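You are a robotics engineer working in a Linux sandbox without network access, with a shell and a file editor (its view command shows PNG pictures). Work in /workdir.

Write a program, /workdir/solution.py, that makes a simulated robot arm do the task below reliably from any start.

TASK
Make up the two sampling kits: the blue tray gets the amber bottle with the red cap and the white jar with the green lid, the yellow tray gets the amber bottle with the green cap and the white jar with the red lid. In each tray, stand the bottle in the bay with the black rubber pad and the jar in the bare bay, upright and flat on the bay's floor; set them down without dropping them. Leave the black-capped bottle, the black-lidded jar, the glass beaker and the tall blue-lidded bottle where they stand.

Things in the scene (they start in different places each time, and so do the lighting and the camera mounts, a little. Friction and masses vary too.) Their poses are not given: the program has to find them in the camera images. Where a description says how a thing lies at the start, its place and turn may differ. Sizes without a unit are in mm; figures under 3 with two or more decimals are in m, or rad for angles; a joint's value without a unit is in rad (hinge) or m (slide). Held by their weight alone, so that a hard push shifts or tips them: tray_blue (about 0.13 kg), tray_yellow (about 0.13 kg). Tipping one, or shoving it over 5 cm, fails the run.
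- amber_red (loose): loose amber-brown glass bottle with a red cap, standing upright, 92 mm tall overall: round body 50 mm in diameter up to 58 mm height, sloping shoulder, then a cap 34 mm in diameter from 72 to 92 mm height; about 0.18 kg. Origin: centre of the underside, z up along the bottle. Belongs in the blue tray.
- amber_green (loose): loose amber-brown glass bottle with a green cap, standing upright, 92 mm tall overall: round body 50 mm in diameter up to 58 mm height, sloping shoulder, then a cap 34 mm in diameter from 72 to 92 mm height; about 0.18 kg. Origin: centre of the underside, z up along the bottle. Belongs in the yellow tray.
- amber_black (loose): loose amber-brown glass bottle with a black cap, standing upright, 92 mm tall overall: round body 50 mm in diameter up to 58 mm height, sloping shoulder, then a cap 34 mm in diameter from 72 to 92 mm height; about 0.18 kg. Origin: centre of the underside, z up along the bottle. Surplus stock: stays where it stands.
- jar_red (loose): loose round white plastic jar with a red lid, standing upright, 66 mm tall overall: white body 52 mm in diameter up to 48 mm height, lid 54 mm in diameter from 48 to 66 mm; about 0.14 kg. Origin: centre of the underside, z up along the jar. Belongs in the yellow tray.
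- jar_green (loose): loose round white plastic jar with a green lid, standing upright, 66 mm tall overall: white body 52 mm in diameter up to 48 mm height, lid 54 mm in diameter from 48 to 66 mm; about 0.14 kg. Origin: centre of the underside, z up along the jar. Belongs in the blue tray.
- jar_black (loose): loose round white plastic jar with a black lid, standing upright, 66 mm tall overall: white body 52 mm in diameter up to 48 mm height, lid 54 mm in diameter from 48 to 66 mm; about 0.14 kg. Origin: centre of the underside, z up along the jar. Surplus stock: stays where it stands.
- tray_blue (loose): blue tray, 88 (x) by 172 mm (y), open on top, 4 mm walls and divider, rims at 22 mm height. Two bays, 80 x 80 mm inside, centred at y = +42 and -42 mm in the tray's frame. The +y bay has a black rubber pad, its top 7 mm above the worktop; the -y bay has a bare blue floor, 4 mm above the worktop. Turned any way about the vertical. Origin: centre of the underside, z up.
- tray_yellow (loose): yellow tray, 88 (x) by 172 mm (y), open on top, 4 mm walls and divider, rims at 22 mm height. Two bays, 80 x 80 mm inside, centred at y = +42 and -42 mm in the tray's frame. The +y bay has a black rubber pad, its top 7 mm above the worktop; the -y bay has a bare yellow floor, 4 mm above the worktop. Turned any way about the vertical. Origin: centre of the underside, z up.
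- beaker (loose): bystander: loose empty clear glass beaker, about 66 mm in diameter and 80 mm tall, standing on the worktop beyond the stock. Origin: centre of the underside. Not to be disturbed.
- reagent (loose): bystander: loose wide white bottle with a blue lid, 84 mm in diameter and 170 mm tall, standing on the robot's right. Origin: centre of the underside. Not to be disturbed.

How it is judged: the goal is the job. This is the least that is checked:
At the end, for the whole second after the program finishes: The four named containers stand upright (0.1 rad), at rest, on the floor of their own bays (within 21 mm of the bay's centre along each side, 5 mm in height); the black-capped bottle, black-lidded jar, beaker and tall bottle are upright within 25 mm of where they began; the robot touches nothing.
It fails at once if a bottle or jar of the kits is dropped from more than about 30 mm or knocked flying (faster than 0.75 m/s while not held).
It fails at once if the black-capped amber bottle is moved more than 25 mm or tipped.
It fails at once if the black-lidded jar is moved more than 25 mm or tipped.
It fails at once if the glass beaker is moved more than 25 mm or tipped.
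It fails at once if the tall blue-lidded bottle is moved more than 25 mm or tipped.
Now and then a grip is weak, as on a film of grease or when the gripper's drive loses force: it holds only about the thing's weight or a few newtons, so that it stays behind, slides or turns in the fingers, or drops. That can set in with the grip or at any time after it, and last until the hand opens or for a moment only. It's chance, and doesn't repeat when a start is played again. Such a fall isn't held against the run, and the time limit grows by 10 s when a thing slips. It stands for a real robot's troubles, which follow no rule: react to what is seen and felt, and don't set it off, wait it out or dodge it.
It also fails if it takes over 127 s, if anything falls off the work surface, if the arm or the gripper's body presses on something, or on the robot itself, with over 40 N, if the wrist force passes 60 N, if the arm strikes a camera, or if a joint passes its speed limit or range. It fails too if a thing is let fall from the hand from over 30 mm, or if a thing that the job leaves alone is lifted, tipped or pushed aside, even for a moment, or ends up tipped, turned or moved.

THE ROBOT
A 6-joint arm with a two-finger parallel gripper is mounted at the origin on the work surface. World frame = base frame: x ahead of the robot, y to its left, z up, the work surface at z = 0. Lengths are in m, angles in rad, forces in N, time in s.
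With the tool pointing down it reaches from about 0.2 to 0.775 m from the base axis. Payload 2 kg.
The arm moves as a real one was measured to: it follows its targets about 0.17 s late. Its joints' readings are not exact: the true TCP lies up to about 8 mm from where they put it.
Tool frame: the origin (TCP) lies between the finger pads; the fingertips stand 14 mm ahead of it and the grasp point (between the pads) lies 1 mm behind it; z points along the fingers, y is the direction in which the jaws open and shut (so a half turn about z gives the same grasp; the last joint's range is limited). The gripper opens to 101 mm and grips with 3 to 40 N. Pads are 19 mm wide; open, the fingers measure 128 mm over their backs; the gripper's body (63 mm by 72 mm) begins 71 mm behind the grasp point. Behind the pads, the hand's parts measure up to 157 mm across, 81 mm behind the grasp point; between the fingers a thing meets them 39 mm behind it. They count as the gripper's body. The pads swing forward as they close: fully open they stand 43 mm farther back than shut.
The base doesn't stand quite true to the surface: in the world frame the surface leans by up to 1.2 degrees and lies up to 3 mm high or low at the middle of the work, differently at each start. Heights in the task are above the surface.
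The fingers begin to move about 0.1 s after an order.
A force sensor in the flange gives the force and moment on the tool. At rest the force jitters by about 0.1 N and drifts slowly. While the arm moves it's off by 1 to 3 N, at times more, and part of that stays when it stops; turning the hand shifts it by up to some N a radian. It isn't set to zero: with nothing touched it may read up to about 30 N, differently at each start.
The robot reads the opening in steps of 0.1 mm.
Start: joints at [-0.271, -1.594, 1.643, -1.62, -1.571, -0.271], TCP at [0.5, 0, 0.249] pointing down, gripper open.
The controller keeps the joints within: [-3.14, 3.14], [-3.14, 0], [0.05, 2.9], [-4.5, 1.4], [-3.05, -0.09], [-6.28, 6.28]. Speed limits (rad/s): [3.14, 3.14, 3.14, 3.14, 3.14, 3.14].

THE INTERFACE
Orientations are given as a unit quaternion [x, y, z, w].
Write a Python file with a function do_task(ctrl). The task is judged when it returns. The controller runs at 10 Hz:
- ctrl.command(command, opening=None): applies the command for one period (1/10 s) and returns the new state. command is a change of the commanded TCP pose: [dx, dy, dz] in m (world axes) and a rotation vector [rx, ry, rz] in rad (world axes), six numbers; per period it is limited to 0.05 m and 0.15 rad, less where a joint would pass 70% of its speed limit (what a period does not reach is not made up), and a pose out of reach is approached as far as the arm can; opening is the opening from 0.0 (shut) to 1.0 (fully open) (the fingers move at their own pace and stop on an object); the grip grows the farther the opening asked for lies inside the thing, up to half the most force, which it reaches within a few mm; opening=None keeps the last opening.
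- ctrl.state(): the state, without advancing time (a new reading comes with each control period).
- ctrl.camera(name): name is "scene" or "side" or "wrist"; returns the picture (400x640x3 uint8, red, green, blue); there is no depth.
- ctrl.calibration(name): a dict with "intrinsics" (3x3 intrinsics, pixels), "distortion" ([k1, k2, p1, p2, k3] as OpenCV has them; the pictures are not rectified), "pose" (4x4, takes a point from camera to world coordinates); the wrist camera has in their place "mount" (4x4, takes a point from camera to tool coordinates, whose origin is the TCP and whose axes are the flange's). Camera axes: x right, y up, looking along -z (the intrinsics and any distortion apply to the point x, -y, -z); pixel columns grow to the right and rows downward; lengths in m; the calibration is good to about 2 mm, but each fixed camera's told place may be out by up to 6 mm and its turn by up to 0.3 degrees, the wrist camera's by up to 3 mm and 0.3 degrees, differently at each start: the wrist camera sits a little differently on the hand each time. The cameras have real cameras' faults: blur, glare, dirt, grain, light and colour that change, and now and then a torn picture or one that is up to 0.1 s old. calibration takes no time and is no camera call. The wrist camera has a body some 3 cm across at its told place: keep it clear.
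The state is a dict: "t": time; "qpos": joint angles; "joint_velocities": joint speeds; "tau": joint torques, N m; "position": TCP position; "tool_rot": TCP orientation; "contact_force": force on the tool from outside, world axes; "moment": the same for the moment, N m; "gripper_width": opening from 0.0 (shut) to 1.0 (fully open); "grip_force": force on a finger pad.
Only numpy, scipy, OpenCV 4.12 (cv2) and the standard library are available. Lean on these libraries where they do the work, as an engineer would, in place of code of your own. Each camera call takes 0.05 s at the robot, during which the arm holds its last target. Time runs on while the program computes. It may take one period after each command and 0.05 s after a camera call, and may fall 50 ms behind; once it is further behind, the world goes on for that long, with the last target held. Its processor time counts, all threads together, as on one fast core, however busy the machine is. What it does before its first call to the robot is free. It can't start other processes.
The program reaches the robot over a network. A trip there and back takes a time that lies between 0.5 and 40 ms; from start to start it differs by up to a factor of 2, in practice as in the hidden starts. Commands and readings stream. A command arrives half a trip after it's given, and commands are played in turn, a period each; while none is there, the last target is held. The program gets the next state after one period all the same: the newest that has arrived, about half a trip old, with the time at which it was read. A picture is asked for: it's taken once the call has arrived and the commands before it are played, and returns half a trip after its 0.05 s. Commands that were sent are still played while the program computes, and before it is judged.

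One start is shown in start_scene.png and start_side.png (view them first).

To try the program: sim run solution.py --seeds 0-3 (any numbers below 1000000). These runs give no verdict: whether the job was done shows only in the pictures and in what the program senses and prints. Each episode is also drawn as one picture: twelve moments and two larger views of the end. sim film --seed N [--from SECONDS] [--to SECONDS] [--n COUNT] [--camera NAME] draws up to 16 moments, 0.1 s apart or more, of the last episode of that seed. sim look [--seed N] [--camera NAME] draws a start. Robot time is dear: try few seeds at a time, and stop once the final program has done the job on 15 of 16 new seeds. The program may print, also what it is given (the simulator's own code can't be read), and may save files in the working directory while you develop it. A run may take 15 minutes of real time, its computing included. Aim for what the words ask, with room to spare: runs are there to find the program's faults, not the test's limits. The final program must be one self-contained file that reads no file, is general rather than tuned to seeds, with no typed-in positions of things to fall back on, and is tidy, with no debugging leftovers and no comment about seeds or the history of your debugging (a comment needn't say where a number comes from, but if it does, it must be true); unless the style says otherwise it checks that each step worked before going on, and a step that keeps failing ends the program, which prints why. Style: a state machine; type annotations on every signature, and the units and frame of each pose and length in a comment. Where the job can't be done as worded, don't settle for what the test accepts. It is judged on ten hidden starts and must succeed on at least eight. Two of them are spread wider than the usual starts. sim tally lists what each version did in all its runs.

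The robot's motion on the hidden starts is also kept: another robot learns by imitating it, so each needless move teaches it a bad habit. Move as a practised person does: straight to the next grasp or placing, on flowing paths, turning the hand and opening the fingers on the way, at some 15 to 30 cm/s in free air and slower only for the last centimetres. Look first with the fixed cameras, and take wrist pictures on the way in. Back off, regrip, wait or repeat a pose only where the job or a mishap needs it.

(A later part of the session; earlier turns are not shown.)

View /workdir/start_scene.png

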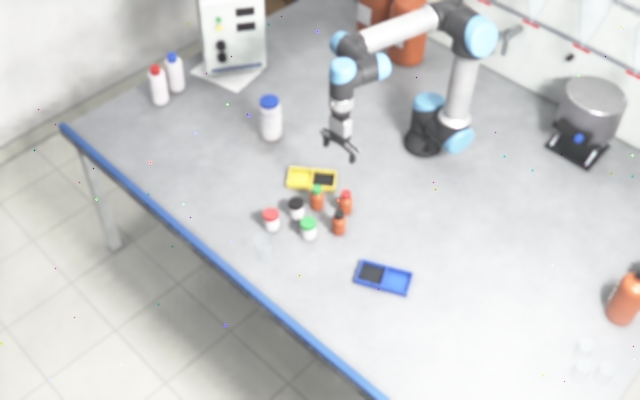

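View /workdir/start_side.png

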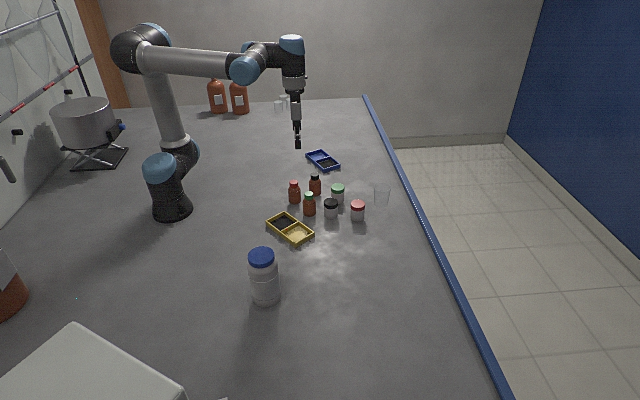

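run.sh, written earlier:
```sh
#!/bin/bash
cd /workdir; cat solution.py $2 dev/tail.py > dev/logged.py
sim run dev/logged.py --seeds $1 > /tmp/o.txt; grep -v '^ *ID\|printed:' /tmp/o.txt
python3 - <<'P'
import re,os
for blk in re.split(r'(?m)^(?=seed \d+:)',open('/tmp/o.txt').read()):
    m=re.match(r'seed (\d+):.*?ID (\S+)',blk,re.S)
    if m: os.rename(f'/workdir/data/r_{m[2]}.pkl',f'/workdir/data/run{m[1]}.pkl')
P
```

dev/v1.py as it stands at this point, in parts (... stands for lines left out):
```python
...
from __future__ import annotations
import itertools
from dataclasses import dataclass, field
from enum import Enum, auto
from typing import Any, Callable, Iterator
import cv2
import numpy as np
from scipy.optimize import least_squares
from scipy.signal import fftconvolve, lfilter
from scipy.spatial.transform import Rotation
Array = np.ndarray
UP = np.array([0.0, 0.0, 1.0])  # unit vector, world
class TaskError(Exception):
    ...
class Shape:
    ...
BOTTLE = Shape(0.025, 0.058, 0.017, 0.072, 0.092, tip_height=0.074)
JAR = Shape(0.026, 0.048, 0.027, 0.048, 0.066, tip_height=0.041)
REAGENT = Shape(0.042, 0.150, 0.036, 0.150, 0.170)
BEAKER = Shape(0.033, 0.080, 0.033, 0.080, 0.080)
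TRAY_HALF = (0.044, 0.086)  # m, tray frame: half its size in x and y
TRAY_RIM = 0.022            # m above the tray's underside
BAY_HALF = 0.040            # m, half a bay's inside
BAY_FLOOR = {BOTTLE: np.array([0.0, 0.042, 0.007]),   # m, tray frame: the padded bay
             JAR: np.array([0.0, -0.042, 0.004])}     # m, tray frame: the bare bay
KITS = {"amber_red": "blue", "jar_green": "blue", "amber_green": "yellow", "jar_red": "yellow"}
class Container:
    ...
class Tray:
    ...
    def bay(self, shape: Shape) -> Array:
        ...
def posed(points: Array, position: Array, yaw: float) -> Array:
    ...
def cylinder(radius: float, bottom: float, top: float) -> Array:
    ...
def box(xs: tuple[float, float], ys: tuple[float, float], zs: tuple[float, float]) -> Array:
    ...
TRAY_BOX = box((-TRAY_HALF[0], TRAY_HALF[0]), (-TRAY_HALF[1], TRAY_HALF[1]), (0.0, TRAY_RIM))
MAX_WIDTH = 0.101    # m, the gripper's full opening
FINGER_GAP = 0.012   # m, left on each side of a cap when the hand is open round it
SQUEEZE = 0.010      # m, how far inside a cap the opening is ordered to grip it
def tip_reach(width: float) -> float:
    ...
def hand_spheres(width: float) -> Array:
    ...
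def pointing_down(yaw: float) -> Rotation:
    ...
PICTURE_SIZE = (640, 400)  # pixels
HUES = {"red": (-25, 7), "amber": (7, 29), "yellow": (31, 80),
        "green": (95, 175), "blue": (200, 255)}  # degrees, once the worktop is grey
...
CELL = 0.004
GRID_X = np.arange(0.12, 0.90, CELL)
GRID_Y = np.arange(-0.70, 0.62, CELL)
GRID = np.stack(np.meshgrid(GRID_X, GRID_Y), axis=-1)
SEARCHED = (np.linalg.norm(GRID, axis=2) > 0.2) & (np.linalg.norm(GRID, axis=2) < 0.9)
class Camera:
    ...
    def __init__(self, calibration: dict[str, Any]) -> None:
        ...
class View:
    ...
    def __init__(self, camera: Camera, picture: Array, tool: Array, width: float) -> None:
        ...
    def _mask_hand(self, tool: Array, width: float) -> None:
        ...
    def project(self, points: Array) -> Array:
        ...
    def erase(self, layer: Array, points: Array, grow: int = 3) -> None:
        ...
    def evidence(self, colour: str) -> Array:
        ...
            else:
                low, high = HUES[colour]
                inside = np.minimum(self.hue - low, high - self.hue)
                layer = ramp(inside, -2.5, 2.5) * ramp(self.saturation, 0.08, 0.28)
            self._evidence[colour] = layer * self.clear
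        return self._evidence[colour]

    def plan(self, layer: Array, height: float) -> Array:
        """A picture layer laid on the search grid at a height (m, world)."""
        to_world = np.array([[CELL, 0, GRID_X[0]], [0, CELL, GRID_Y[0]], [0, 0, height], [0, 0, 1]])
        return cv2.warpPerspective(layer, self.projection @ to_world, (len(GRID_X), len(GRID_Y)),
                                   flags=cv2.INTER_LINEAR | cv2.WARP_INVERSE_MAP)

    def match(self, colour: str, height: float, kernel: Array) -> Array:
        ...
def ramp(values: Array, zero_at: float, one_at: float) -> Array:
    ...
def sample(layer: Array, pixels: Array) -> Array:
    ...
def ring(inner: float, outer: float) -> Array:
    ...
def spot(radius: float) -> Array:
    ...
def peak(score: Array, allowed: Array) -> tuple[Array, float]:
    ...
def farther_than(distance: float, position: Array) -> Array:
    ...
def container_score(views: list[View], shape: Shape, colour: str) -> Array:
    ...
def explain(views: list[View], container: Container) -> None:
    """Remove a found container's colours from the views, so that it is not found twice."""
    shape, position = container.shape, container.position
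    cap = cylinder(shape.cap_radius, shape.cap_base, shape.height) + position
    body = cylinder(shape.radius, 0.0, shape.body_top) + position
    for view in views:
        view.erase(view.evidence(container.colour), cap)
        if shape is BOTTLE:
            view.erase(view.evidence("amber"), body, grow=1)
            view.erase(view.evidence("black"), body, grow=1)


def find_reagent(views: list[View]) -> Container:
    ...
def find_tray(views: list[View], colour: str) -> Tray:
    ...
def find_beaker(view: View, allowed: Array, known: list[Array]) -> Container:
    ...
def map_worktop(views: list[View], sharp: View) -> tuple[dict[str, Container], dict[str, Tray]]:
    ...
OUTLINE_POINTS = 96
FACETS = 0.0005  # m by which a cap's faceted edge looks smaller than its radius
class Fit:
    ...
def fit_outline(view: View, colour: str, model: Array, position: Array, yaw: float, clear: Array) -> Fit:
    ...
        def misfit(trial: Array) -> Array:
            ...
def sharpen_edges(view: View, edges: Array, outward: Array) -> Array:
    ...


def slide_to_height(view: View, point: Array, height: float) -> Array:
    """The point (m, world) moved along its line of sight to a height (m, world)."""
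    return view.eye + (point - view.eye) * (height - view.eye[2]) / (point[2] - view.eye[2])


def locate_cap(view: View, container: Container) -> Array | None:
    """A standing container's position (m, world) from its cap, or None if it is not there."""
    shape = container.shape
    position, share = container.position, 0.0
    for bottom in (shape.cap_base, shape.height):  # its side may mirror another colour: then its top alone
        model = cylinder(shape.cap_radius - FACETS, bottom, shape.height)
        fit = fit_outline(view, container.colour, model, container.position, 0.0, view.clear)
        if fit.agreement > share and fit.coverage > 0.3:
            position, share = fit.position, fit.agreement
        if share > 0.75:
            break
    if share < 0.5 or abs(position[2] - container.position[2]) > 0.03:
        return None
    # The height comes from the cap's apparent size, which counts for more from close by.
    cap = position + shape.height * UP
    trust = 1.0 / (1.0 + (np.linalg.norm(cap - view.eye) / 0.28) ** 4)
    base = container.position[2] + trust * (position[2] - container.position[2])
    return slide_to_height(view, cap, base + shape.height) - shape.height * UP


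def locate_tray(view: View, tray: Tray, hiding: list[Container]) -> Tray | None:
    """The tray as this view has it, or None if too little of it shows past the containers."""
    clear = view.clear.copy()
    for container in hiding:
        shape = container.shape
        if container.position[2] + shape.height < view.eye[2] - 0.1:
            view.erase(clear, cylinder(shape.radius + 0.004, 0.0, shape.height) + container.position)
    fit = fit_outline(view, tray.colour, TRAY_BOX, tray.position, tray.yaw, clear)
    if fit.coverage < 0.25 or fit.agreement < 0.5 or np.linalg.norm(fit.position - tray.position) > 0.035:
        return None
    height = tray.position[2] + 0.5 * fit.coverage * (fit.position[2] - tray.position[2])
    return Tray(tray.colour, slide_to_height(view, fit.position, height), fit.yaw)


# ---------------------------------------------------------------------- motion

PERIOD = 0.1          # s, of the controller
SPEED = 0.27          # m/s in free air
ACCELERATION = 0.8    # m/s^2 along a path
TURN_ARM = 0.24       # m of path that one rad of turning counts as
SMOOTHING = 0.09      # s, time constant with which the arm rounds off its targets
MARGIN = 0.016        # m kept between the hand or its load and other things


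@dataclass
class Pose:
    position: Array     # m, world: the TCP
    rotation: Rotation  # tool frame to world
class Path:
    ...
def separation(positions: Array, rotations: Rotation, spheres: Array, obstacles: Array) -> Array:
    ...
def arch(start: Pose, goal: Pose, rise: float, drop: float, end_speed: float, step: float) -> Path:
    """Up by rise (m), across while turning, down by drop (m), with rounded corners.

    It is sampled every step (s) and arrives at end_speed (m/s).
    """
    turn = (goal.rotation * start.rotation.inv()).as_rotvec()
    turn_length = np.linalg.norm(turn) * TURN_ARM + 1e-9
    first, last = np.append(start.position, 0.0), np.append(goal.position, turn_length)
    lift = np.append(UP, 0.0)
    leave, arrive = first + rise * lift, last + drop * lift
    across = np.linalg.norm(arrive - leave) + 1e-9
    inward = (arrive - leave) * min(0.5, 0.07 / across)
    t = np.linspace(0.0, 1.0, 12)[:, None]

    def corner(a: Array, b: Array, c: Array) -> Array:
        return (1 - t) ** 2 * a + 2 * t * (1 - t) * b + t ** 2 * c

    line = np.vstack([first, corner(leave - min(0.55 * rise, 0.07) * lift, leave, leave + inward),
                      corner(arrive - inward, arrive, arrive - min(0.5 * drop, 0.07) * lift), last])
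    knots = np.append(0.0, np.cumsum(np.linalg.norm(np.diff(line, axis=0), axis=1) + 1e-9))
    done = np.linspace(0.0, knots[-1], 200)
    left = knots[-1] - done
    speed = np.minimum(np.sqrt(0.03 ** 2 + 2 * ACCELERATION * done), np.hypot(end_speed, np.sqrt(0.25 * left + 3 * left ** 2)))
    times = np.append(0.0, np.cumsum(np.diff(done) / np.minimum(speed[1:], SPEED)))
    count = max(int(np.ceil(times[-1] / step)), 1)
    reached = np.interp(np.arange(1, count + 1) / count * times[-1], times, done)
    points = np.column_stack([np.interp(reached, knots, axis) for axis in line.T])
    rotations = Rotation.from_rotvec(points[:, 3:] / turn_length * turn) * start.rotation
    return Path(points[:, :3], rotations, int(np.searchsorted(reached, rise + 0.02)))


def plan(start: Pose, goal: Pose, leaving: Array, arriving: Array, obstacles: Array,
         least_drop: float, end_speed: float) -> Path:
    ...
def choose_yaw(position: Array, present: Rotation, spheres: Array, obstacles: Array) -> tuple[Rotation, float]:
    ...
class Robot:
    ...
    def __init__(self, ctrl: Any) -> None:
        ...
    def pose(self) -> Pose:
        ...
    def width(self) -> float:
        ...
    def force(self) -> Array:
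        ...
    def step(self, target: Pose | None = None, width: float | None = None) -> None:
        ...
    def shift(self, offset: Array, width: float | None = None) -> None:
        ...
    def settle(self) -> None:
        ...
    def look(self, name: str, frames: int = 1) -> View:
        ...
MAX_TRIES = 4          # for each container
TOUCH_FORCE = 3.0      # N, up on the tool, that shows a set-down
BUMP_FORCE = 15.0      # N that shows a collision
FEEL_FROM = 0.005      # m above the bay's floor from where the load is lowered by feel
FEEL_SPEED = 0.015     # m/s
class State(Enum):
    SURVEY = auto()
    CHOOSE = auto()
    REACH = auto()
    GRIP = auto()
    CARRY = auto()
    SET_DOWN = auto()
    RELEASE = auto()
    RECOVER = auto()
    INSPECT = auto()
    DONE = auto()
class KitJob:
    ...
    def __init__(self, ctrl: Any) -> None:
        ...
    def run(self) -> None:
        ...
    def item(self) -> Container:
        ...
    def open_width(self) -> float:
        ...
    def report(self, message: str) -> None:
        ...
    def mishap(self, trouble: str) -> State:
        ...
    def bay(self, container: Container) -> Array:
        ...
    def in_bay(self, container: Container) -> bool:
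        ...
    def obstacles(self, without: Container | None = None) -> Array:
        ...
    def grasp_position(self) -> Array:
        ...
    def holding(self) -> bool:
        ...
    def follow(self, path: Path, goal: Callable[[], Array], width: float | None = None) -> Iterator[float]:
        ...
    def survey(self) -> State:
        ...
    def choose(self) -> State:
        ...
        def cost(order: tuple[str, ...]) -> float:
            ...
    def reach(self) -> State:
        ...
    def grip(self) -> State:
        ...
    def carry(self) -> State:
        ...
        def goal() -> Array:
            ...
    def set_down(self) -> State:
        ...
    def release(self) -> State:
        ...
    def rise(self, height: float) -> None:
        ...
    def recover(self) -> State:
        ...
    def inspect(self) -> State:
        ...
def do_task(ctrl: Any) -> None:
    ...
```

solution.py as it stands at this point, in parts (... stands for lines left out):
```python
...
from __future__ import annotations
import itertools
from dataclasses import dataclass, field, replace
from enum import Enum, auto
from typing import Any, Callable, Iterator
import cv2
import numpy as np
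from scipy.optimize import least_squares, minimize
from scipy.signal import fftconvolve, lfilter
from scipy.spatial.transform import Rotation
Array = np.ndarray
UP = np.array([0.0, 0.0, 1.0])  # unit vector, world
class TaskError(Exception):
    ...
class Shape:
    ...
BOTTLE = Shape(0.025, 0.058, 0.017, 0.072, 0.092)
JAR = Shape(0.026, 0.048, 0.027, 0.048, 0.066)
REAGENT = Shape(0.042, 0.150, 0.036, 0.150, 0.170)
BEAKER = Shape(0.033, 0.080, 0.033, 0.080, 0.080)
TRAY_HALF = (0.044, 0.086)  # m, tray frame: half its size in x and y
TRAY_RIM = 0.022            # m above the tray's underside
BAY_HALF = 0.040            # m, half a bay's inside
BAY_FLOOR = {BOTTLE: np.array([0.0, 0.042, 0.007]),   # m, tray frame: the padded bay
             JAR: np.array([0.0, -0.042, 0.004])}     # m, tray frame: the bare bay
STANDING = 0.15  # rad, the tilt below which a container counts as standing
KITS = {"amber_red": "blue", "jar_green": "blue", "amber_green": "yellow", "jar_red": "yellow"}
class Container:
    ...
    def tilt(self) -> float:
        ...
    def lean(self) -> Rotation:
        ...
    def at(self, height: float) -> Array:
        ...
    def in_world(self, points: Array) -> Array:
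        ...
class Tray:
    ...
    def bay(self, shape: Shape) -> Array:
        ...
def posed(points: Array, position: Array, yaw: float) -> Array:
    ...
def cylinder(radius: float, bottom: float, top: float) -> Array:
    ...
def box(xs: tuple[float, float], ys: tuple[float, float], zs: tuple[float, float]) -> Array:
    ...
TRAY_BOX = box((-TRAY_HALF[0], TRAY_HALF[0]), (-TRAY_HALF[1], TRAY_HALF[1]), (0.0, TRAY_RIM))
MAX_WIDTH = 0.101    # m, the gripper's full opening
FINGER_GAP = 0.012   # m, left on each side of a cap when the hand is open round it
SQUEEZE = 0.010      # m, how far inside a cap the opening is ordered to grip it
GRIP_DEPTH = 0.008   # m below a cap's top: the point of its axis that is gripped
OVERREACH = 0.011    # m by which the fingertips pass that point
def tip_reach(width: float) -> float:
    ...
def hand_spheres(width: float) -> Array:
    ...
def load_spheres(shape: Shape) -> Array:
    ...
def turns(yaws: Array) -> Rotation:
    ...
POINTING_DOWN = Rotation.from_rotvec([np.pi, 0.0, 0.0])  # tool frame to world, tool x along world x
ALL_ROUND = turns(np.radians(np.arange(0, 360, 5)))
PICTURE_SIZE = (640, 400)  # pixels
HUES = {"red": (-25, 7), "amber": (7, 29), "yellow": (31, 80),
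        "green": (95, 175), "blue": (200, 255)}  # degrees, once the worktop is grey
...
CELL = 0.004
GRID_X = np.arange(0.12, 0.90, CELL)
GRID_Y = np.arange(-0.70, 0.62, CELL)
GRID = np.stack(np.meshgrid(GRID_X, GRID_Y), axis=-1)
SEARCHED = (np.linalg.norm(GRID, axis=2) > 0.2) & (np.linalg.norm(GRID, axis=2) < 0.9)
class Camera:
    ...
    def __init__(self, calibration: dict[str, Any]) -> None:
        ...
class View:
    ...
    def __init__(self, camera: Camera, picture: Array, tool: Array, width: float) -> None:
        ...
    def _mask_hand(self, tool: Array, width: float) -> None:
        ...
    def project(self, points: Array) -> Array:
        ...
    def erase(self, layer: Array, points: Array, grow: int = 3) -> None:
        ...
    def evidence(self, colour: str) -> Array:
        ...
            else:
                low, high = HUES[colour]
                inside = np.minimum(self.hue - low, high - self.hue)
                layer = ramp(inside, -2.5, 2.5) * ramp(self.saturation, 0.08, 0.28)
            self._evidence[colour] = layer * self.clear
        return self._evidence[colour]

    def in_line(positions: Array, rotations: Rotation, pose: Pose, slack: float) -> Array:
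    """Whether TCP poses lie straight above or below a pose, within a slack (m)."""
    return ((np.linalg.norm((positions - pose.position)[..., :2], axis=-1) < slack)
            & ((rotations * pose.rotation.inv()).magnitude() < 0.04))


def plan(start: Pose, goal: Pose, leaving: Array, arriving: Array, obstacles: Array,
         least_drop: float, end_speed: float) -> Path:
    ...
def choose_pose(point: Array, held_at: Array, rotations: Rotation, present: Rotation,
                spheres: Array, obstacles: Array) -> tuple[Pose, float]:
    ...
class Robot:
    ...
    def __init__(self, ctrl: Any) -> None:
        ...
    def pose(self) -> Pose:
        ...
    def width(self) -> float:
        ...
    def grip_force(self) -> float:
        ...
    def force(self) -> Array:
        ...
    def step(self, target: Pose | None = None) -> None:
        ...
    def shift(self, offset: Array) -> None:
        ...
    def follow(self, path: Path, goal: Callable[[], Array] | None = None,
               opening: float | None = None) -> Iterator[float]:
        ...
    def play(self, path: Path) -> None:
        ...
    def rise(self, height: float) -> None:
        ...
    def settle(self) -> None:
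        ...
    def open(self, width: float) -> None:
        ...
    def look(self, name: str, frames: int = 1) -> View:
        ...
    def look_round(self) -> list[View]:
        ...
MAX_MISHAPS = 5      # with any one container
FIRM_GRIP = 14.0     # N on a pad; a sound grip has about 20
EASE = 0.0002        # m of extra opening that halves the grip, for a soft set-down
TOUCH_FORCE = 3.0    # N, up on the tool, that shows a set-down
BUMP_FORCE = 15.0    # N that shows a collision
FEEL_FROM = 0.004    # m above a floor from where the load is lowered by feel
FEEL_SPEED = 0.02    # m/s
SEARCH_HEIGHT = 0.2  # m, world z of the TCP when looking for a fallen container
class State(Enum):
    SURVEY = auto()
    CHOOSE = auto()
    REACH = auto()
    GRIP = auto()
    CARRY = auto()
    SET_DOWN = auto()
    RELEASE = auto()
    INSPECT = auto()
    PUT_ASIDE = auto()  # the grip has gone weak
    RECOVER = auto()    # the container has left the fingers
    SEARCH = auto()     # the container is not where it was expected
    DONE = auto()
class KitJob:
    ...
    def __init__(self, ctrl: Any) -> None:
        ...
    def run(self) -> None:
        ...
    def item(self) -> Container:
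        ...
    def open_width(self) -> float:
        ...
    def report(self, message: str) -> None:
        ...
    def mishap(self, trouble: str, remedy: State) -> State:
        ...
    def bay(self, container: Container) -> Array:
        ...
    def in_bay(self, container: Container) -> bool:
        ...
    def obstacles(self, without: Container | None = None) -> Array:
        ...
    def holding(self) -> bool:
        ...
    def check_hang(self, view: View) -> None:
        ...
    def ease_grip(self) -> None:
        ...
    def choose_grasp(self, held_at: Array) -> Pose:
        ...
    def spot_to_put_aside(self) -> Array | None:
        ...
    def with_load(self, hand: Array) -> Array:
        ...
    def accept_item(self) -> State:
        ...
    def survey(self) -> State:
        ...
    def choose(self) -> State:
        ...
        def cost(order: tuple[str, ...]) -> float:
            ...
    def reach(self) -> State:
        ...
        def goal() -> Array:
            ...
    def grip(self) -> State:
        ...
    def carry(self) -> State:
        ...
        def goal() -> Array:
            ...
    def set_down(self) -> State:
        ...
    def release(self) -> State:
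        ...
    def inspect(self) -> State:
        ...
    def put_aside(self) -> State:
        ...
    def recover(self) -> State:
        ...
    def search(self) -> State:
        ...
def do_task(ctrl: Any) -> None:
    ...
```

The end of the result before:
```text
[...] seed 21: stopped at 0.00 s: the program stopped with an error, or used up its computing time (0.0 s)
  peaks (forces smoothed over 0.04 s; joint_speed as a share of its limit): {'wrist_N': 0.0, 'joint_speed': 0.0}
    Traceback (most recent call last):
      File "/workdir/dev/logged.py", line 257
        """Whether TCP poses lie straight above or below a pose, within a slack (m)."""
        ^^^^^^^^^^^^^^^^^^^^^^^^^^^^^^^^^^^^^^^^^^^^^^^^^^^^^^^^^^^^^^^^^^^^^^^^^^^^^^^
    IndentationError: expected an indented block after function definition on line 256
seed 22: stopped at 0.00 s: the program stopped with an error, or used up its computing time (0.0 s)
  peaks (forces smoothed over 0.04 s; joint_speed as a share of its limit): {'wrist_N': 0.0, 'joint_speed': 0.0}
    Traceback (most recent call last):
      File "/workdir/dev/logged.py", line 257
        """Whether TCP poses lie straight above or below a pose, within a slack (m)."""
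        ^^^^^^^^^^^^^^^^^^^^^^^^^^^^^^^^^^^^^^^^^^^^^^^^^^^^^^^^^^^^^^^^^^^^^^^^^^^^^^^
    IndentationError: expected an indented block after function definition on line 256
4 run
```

```bash
cd /workdir; python3 - <<'E'
cur=open('solution.py').read(); v1=open('dev/v1.py').read()
s=v1[v1.index("    def plan(self"):v1.index("\ndef plan(")+1]
def rep(a,b):
    global s
    assert s.count(a)==1,a
    s=s.replace(a,b)
def between(a,b,new):
    global s
    i=s.index(a); j=s.index(b,i); s=s[:i]+new+s[j:]
rep('''    shape, position = container.shape, container.position
    cap = cylinder(shape.cap_radius, shape.cap_base, shape.height) + position
    body = cylinder(shape.radius, 0.0, shape.body_top) + position
''','''    shape = container.shape
    cap = container.in_world(cylinder(shape.cap_radius, shape.cap_base, shape.height))
    body = container.in_world(cylinder(shape.radius, 0.0, shape.body_top))
''')
between("def locate_cap(","def locate_tray(",'''def locate_cap(view: View, container: Container) -> Array | None:
    """A container's position (m, world) from its cap, or None if that is not about where expected."""
    shape = container.shape
    position, agreement = container.position, 0.0
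    for bottom in (shape.cap_base, shape.height):  # its side may mirror another colour: then its top alone
        model = container.lean.apply(cylinder(shape.cap_radius - FACETS, bottom, shape.height))
        fit = fit_outline(view, container.colour, model, container.position, 0.0, view.clear)
        if fit.agreement > agreement and fit.coverage > 0.3:
            position, agreement = fit.position, fit.agreement
        if agreement > 0.75:
            break
    if agreement < 0.5 or abs(position[2] - container.position[2]) > 0.03:
        return None
    # The distance comes from the cap's apparent size, which counts for more from close by.
    top = shape.height * container.axis
    sight = position + top - view.eye
    distance, expected = np.linalg.norm(sight), np.linalg.norm(container.position + top - view.eye)
    if container.tilt < STANDING:
        expected = distance * (container.position[2] + top[2] - view.eye[2]) / sight[2]
    trust = 1.0 / (1.0 + (distance / 0.28) ** 4)
    return view.eye + sight * (trust + (1.0 - trust) * expected / distance) - top


''')
rep('''        if container.position[2] + shape.height < view.eye[2] - 0.1:
            view.erase(clear, cylinder(shape.radius + 0.004, 0.0, shape.height) + container.position)
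''','''        view.erase(clear, container.in_world(cylinder(shape.radius + 0.004, 0.0, shape.height)))
''')
rep('''# ---------------------------------------------------------------------- motion
''','''# ------------------------------------------------- finding a container that fell

def find_fallen(views: list[View], container: Container) -> Container | None:
    """A container wherever it is and however it leans, or None if its cap is not to be seen.

    The other containers must have been explained in the views.
    """
    shape = container.shape
    middle = (shape.cap_base + shape.height) / 2  # m, of the cap above the underside
    sightings = [(*peak(sum(view.match(container.colour, z, ring(0.0, shape.cap_radius)) for view in views),
                        SEARCHED), z) for z in np.arange(0.025, 0.11, 0.015)]
    cell, found, height = max(sightings, key=lambda sighting: sighting[1])
    if found < 0.5:
        return None
    start = cell + height * UP  # m, world: the cap's middle
    cap = cylinder(shape.cap_radius - FACETS, shape.cap_base, shape.height)
    body = np.vstack([cylinder(shape.radius - FACETS, 0.0, shape.body_top), cylinder(0.014, 0.0, shape.cap_base)])

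    windows = []  # for each view: a window's corner (pixels), and each pixel's vote for cap and for body
    for view in views:
        centre, size = view.project(start).round(), 301 if view.on_wrist else 91
        if not (0 < centre[0] < PICTURE_SIZE[0] and 0 < centre[1] < PICTURE_SIZE[1]):
            continue
        coloured = view.evidence(container.colour)
        amber = 0.5 * (2 * view.evidence("amber") - view.clear) if shape is BOTTLE else 0.0 * coloured
        weight = 0.2 if view.on_wrist else 1.0
        votes = [cv2.getRectSubPix(weight * layer, (size, size), tuple(centre))
                 for layer in (2.5 * coloured - view.clear, amber)]
        windows.append((view, centre - size // 2, votes))

    def lying_as(guess: Array) -> Container:
        """guess: the cap's shift (cm, world) and the axis's swing from upright (0.3 rad)."""
        axis = Rotation.from_rotvec(np.append(0.3 * guess[3:], 0.0)).apply(UP)
        return replace(container, position=start + 0.01 * guess[:3] - middle * axis, axis=axis)

    def misfit(guess: Array) -> float:
        trial = lying_as(guess)
        parts, total = (trial.in_world(cap), trial.in_world(body)), 0.0
        for view, corner, votes in windows:
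            canvas = np.zeros(votes[0].shape, np.uint8)
            cap_in_front = (view.eye - trial.at(shape.cap_base)) @ trial.axis > 0
            for part in (1, 0) if cap_in_front else (0, 1):
                outline = cv2.convexHull(((view.project(parts[part]) - corner) * 16).astype(np.int32))
                cv2.fillConvexPoly(canvas, outline, part + 1, shift=4)
            total += votes[0][canvas == 1].sum() + votes[1][canvas == 2].sum()
        return -float(total)

    def refine(guess: Array, step: float, budget: int) -> Array:
        simplex = np.vstack([guess, guess + step * np.eye(5)])
        return minimize(misfit, guess, method="Nelder-Mead",
                        options={"initial_simplex": simplex, "maxfev": budget}).x

    guesses = [np.array([0, 0, 0, swing * np.cos(a), swing * np.sin(a)]) / 0.3
               for swing in (0.3, 0.9, np.pi / 2) for a in np.radians(np.arange(0, 360, 30))]
    best = min((refine(guess, 0.8, 90) for guess in sorted(guesses, key=misfit)[:5]), key=misfit)
    return lying_as(refine(refine(best, 0.5, 150), 0.25, 150))


# ---------------------------------------------------------------------- motion
''')
rep('''TURN_ARM = 0.24       # m of path that one rad of turning counts as
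''','''TURN_ARM = np.array([0.45, 0.45, 0.24])  # m of path that one rad about world x, y, z counts as
''')
rep("MARGIN = 0.016 ","MARGIN = 0.018 ")
rep("turn_length = np.linalg.norm(turn) * TURN_ARM + 1e-9","turn_length = np.linalg.norm(turn * TURN_ARM) + 1e-9")
i=cur.index("    def in_line(")
open('solution.py','w').write(cur[:i]+s+cur[i+4:])
E
python3 -c "import solution" && dev/run.sh 19-22 dev/drop.py
```

```text
seed 19: stopped at 47.27 s: the program stopped with an error, or used up its computing time (47.27 s, 2.04 s of it while the program computed)
  peaks (forces smoothed over 0.04 s; joint_speed as a share of its limit): {'wrist_N': 17.61, 'joint_speed': 0.25}
    Exception ignored in: <_io.BufferedWriter name='/workdir/data/r_1.68852.pkl'>
    Traceback (most recent call last):
      File "/workdir/dev/logged.py", line 1283, in do_task
        pickle.dump(dict(L=c.L,P=c.P,F=_F,cal=cal,C={n:k.position for n,k in j.containers.items()},T={n:(t.position,t.yaw) for n,t in j.trays.items()}),open(f'/workdir/data/r_{name}.pkl','wb')); print('ID',name)
    OSError: [Errno 27] File too large
    Traceback (most recent call last):
      File "/workdir/dev/logged.py", line 1283, in do_task
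        pickle.dump(dict(L=c.L,P=c.P,F=_F,cal=cal,C={n:k.position for n,k in j.containers.items()},T={n:(t.position,t.yaw) for n,t in j.trays.items()}),open(f'/workdir/data/r_{name}.pkl','wb')); print('ID',name)
        ~~~~~~~~~~~^^^^^^^^^^^^^^^^^^^^^^^^^^^^^^^^^^^^^^^^^^^^^^^^^^^^^^^^^^^^^^^^^^^^^^^^^^^^^^^^^^^^^^^^^^^^^^^^^^^^^^^^^^^^^^^^^^^^^^^^^^^^^^^^^^^^^^^^^^^^^^^^^^^^^^^^^^^^^^^^^^^^^^^^^^^^^^
    OSError: [Errno 27] File too large
    INJECT 4.125 jar_red [0.505 0.25  0.052]
      4.6 s  jar_red: it slipped out of the fingers
      6.6 s  found [0.441 0.301 0.035] [-0.8   0.43  0.41]
      7.4 s  found [0.441 0.3   0.036] [-0.8   0.45  0.4 ]
     14.4 s  jar_red: it does not stand as it was set down
     16.2 s  found [0.459 0.3   0.021] [-0.31  0.27  0.91]
     18.3 s  found [0.453 0.3   0.017] [-0.22  0.29  0.93]
     23.7 s  jar_red stands in the yellow tray
    INJECT 26.5083 amber_green [0.445 0.111 0.014]
     27.0 s  amber_green: it slipped out of the fingers
     28.7 s  found [0.46  0.153 0.003] [ 0.01 -0.01  1.  ]
     30.5 s  found [0.462 0.153 0.002] [-0.01 -0.    1.  ]
     35.2 s  amber_green stands in the yellow tray
     40.7 s  amber_red stands in the blue tray
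     45.8 s  jar_green stands in the blue tray
     47.2 s  inspect amber_red 1.79
     47.2 s  inspect jar_green 2.19
     47.2 s  inspect amber_green 1.66
     47.2 s  inspect jar_red 1.38
     47.2 s  both kits are made up
seed 20: stopped at 49.36 s: the program stopped with an error, or used up its computing time (49.36 s, 1.99 s of it while the program computed)
  peaks (forces smoothed over 0.04 s; joint_speed as a share of its limit): {'wrist_N': 17.74, 'joint_speed': 0.27}
    Traceback (most recent call last):
      File "/workdir/dev/logged.py", line 1283, in do_task
        pickle.dump(dict(L=c.L,P=c.P,F=_F,cal=cal,C={n:k.position for n,k in j.containers.items()},T={n:(t.position,t.yaw) for n,t in j.trays.items()}),open(f'/workdir/data/r_{name}.pkl','wb')); print('ID',name)
        ~~~~~~~~~~~^^^^^^^^^^^^^^^^^^^^^^^^^^^^^^^^^^^^^^^^^^^^^^^^^^^^^^^^^^^^^^^^^^^^^^^^^^^^^^^^^^^^^^^^^^^^^^^^^^^^^^^^^^^^^^^^^^^^^^^^^^^^^^^^^^^^^^^^^^^^^^^^^^^^^^^^^^^^^^^^^^^^^^^^^^^^^^
    OSError: [Errno 27] File too large
    INJECT 3.2 jar_red [ 0.468 -0.011  0.014]
      3.6 s  jar_red: it slipped out of the fingers
      5.6 s  found [ 0.464  0.029 -0.002] [-0.16  0.06  0.99]
      7.4 s  found [ 0.463  0.044 -0.001] [-0.15 -0.16  0.97]
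     12.2 s  jar_red stands in the yellow tray
     14.7 s  amber_green: it slipped out of the fingers
     19.5 s  amber_green stands in the yellow tray
    INJECT 23.4417 jar_green [ 0.598 -0.254  0.054]
     23.9 s  jar_green: it slipped out of the fingers
     25.9 s  found [ 0.576 -0.336  0.037] [-0.84 -0.5   0.21]
     26.6 s  found [ 0.576 -0.337  0.036] [-0.84 -0.5   0.21]
     33.5 s  jar_green: it does not stand as it was set down
     35.3 s  found [ 0.531 -0.348  0.01 ] [-0.14  0.06  0.99]
     37.9 s  found [ 0.511 -0.352  0.01 ] [0.19 0.11 0.97]
     42.0 s  jar_green stands in the blue tray
     47.9 s  amber_red stands in the blue tray
     49.3 s  inspect amber_red 2.74
     49.3 s  inspect jar_green 2.04
     49.3 s  inspect amber_green 1.86
     49.3 s  inspect jar_red 1.41
     49.3 s  both kits are made up
seed 21: stopped at 29.17 s: the arm or the gripper's body pressed on something with over 40 N (29.17 s, 1.65 s of it while the program computed)
  peaks (forces smoothed over 0.04 s; joint_speed as a share of its limit): {'wrist_N': 11.35, 'joint_speed': 0.33}
    INJECT 3.775 amber_green [ 0.505 -0.255  0.051]
      4.3 s  amber_green: it slipped out of the fingers
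      6.1 s  found [ 0.477 -0.284  0.025] [ 0.63  0.77 -0.02]
      8.4 s  found [ 0.479 -0.29   0.034] [ 0.6   0.79 -0.1 ]
     17.9 s  amber_green stands in the yellow tray
    INJECT 22.45 amber_red [ 0.472 -0.048  0.123]
     22.9 s  amber_red: it slipped out of the fingers
     24.2 s  found [0.471 0.072 0.026] [-1.   -0.01  0.03]
     26.5 s  found [0.472 0.073 0.027] [-1.    0.01  0.  ]
seed 22: ran (26.77 s, 1.87 s of it while the program computed)
  peaks (forces smoothed over 0.04 s; joint_speed as a share of its limit): {'wrist_N': 15.78, 'joint_speed': 0.32}
    INJECT 3.9333 amber_red [0.532 0.205 0.053]
      4.4 s  amber_red: it slipped out of the fingers
      6.2 s  found [0.508 0.287 0.029] [-0.18  0.93  0.31]
      8.2 s  found [0.51  0.287 0.033] [-0.19  0.94  0.29]
     16.0 s  amber_red stands in the blue tray
    INJECT 20.3 amber_green [ 0.502 -0.11   0.108]
     20.7 s  amber_green: it slipped out of the fingers
     22.2 s  found [ 0.552 -0.206  0.016] [0.86 0.5  0.14]
     24.4 s  found [ 0.558 -0.218  0.029] [ 0.84  0.53 -0.06]
     25.1 s  found [ 0.558 -0.217  0.028] [ 0.85  0.53 -0.04]
    Stopped: there is no room, or no reach, to grip amber_green
seed 19 drawn, picture: /workdir/pics/film_57_19.png
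seed 20 drawn, picture: /workdir/pics/film_57_20.png
seed 21 drawn, picture: /workdir/pics/film_57_21.png
seed 22 drawn, picture: /workdir/pics/film_57_22.png
4 run
```

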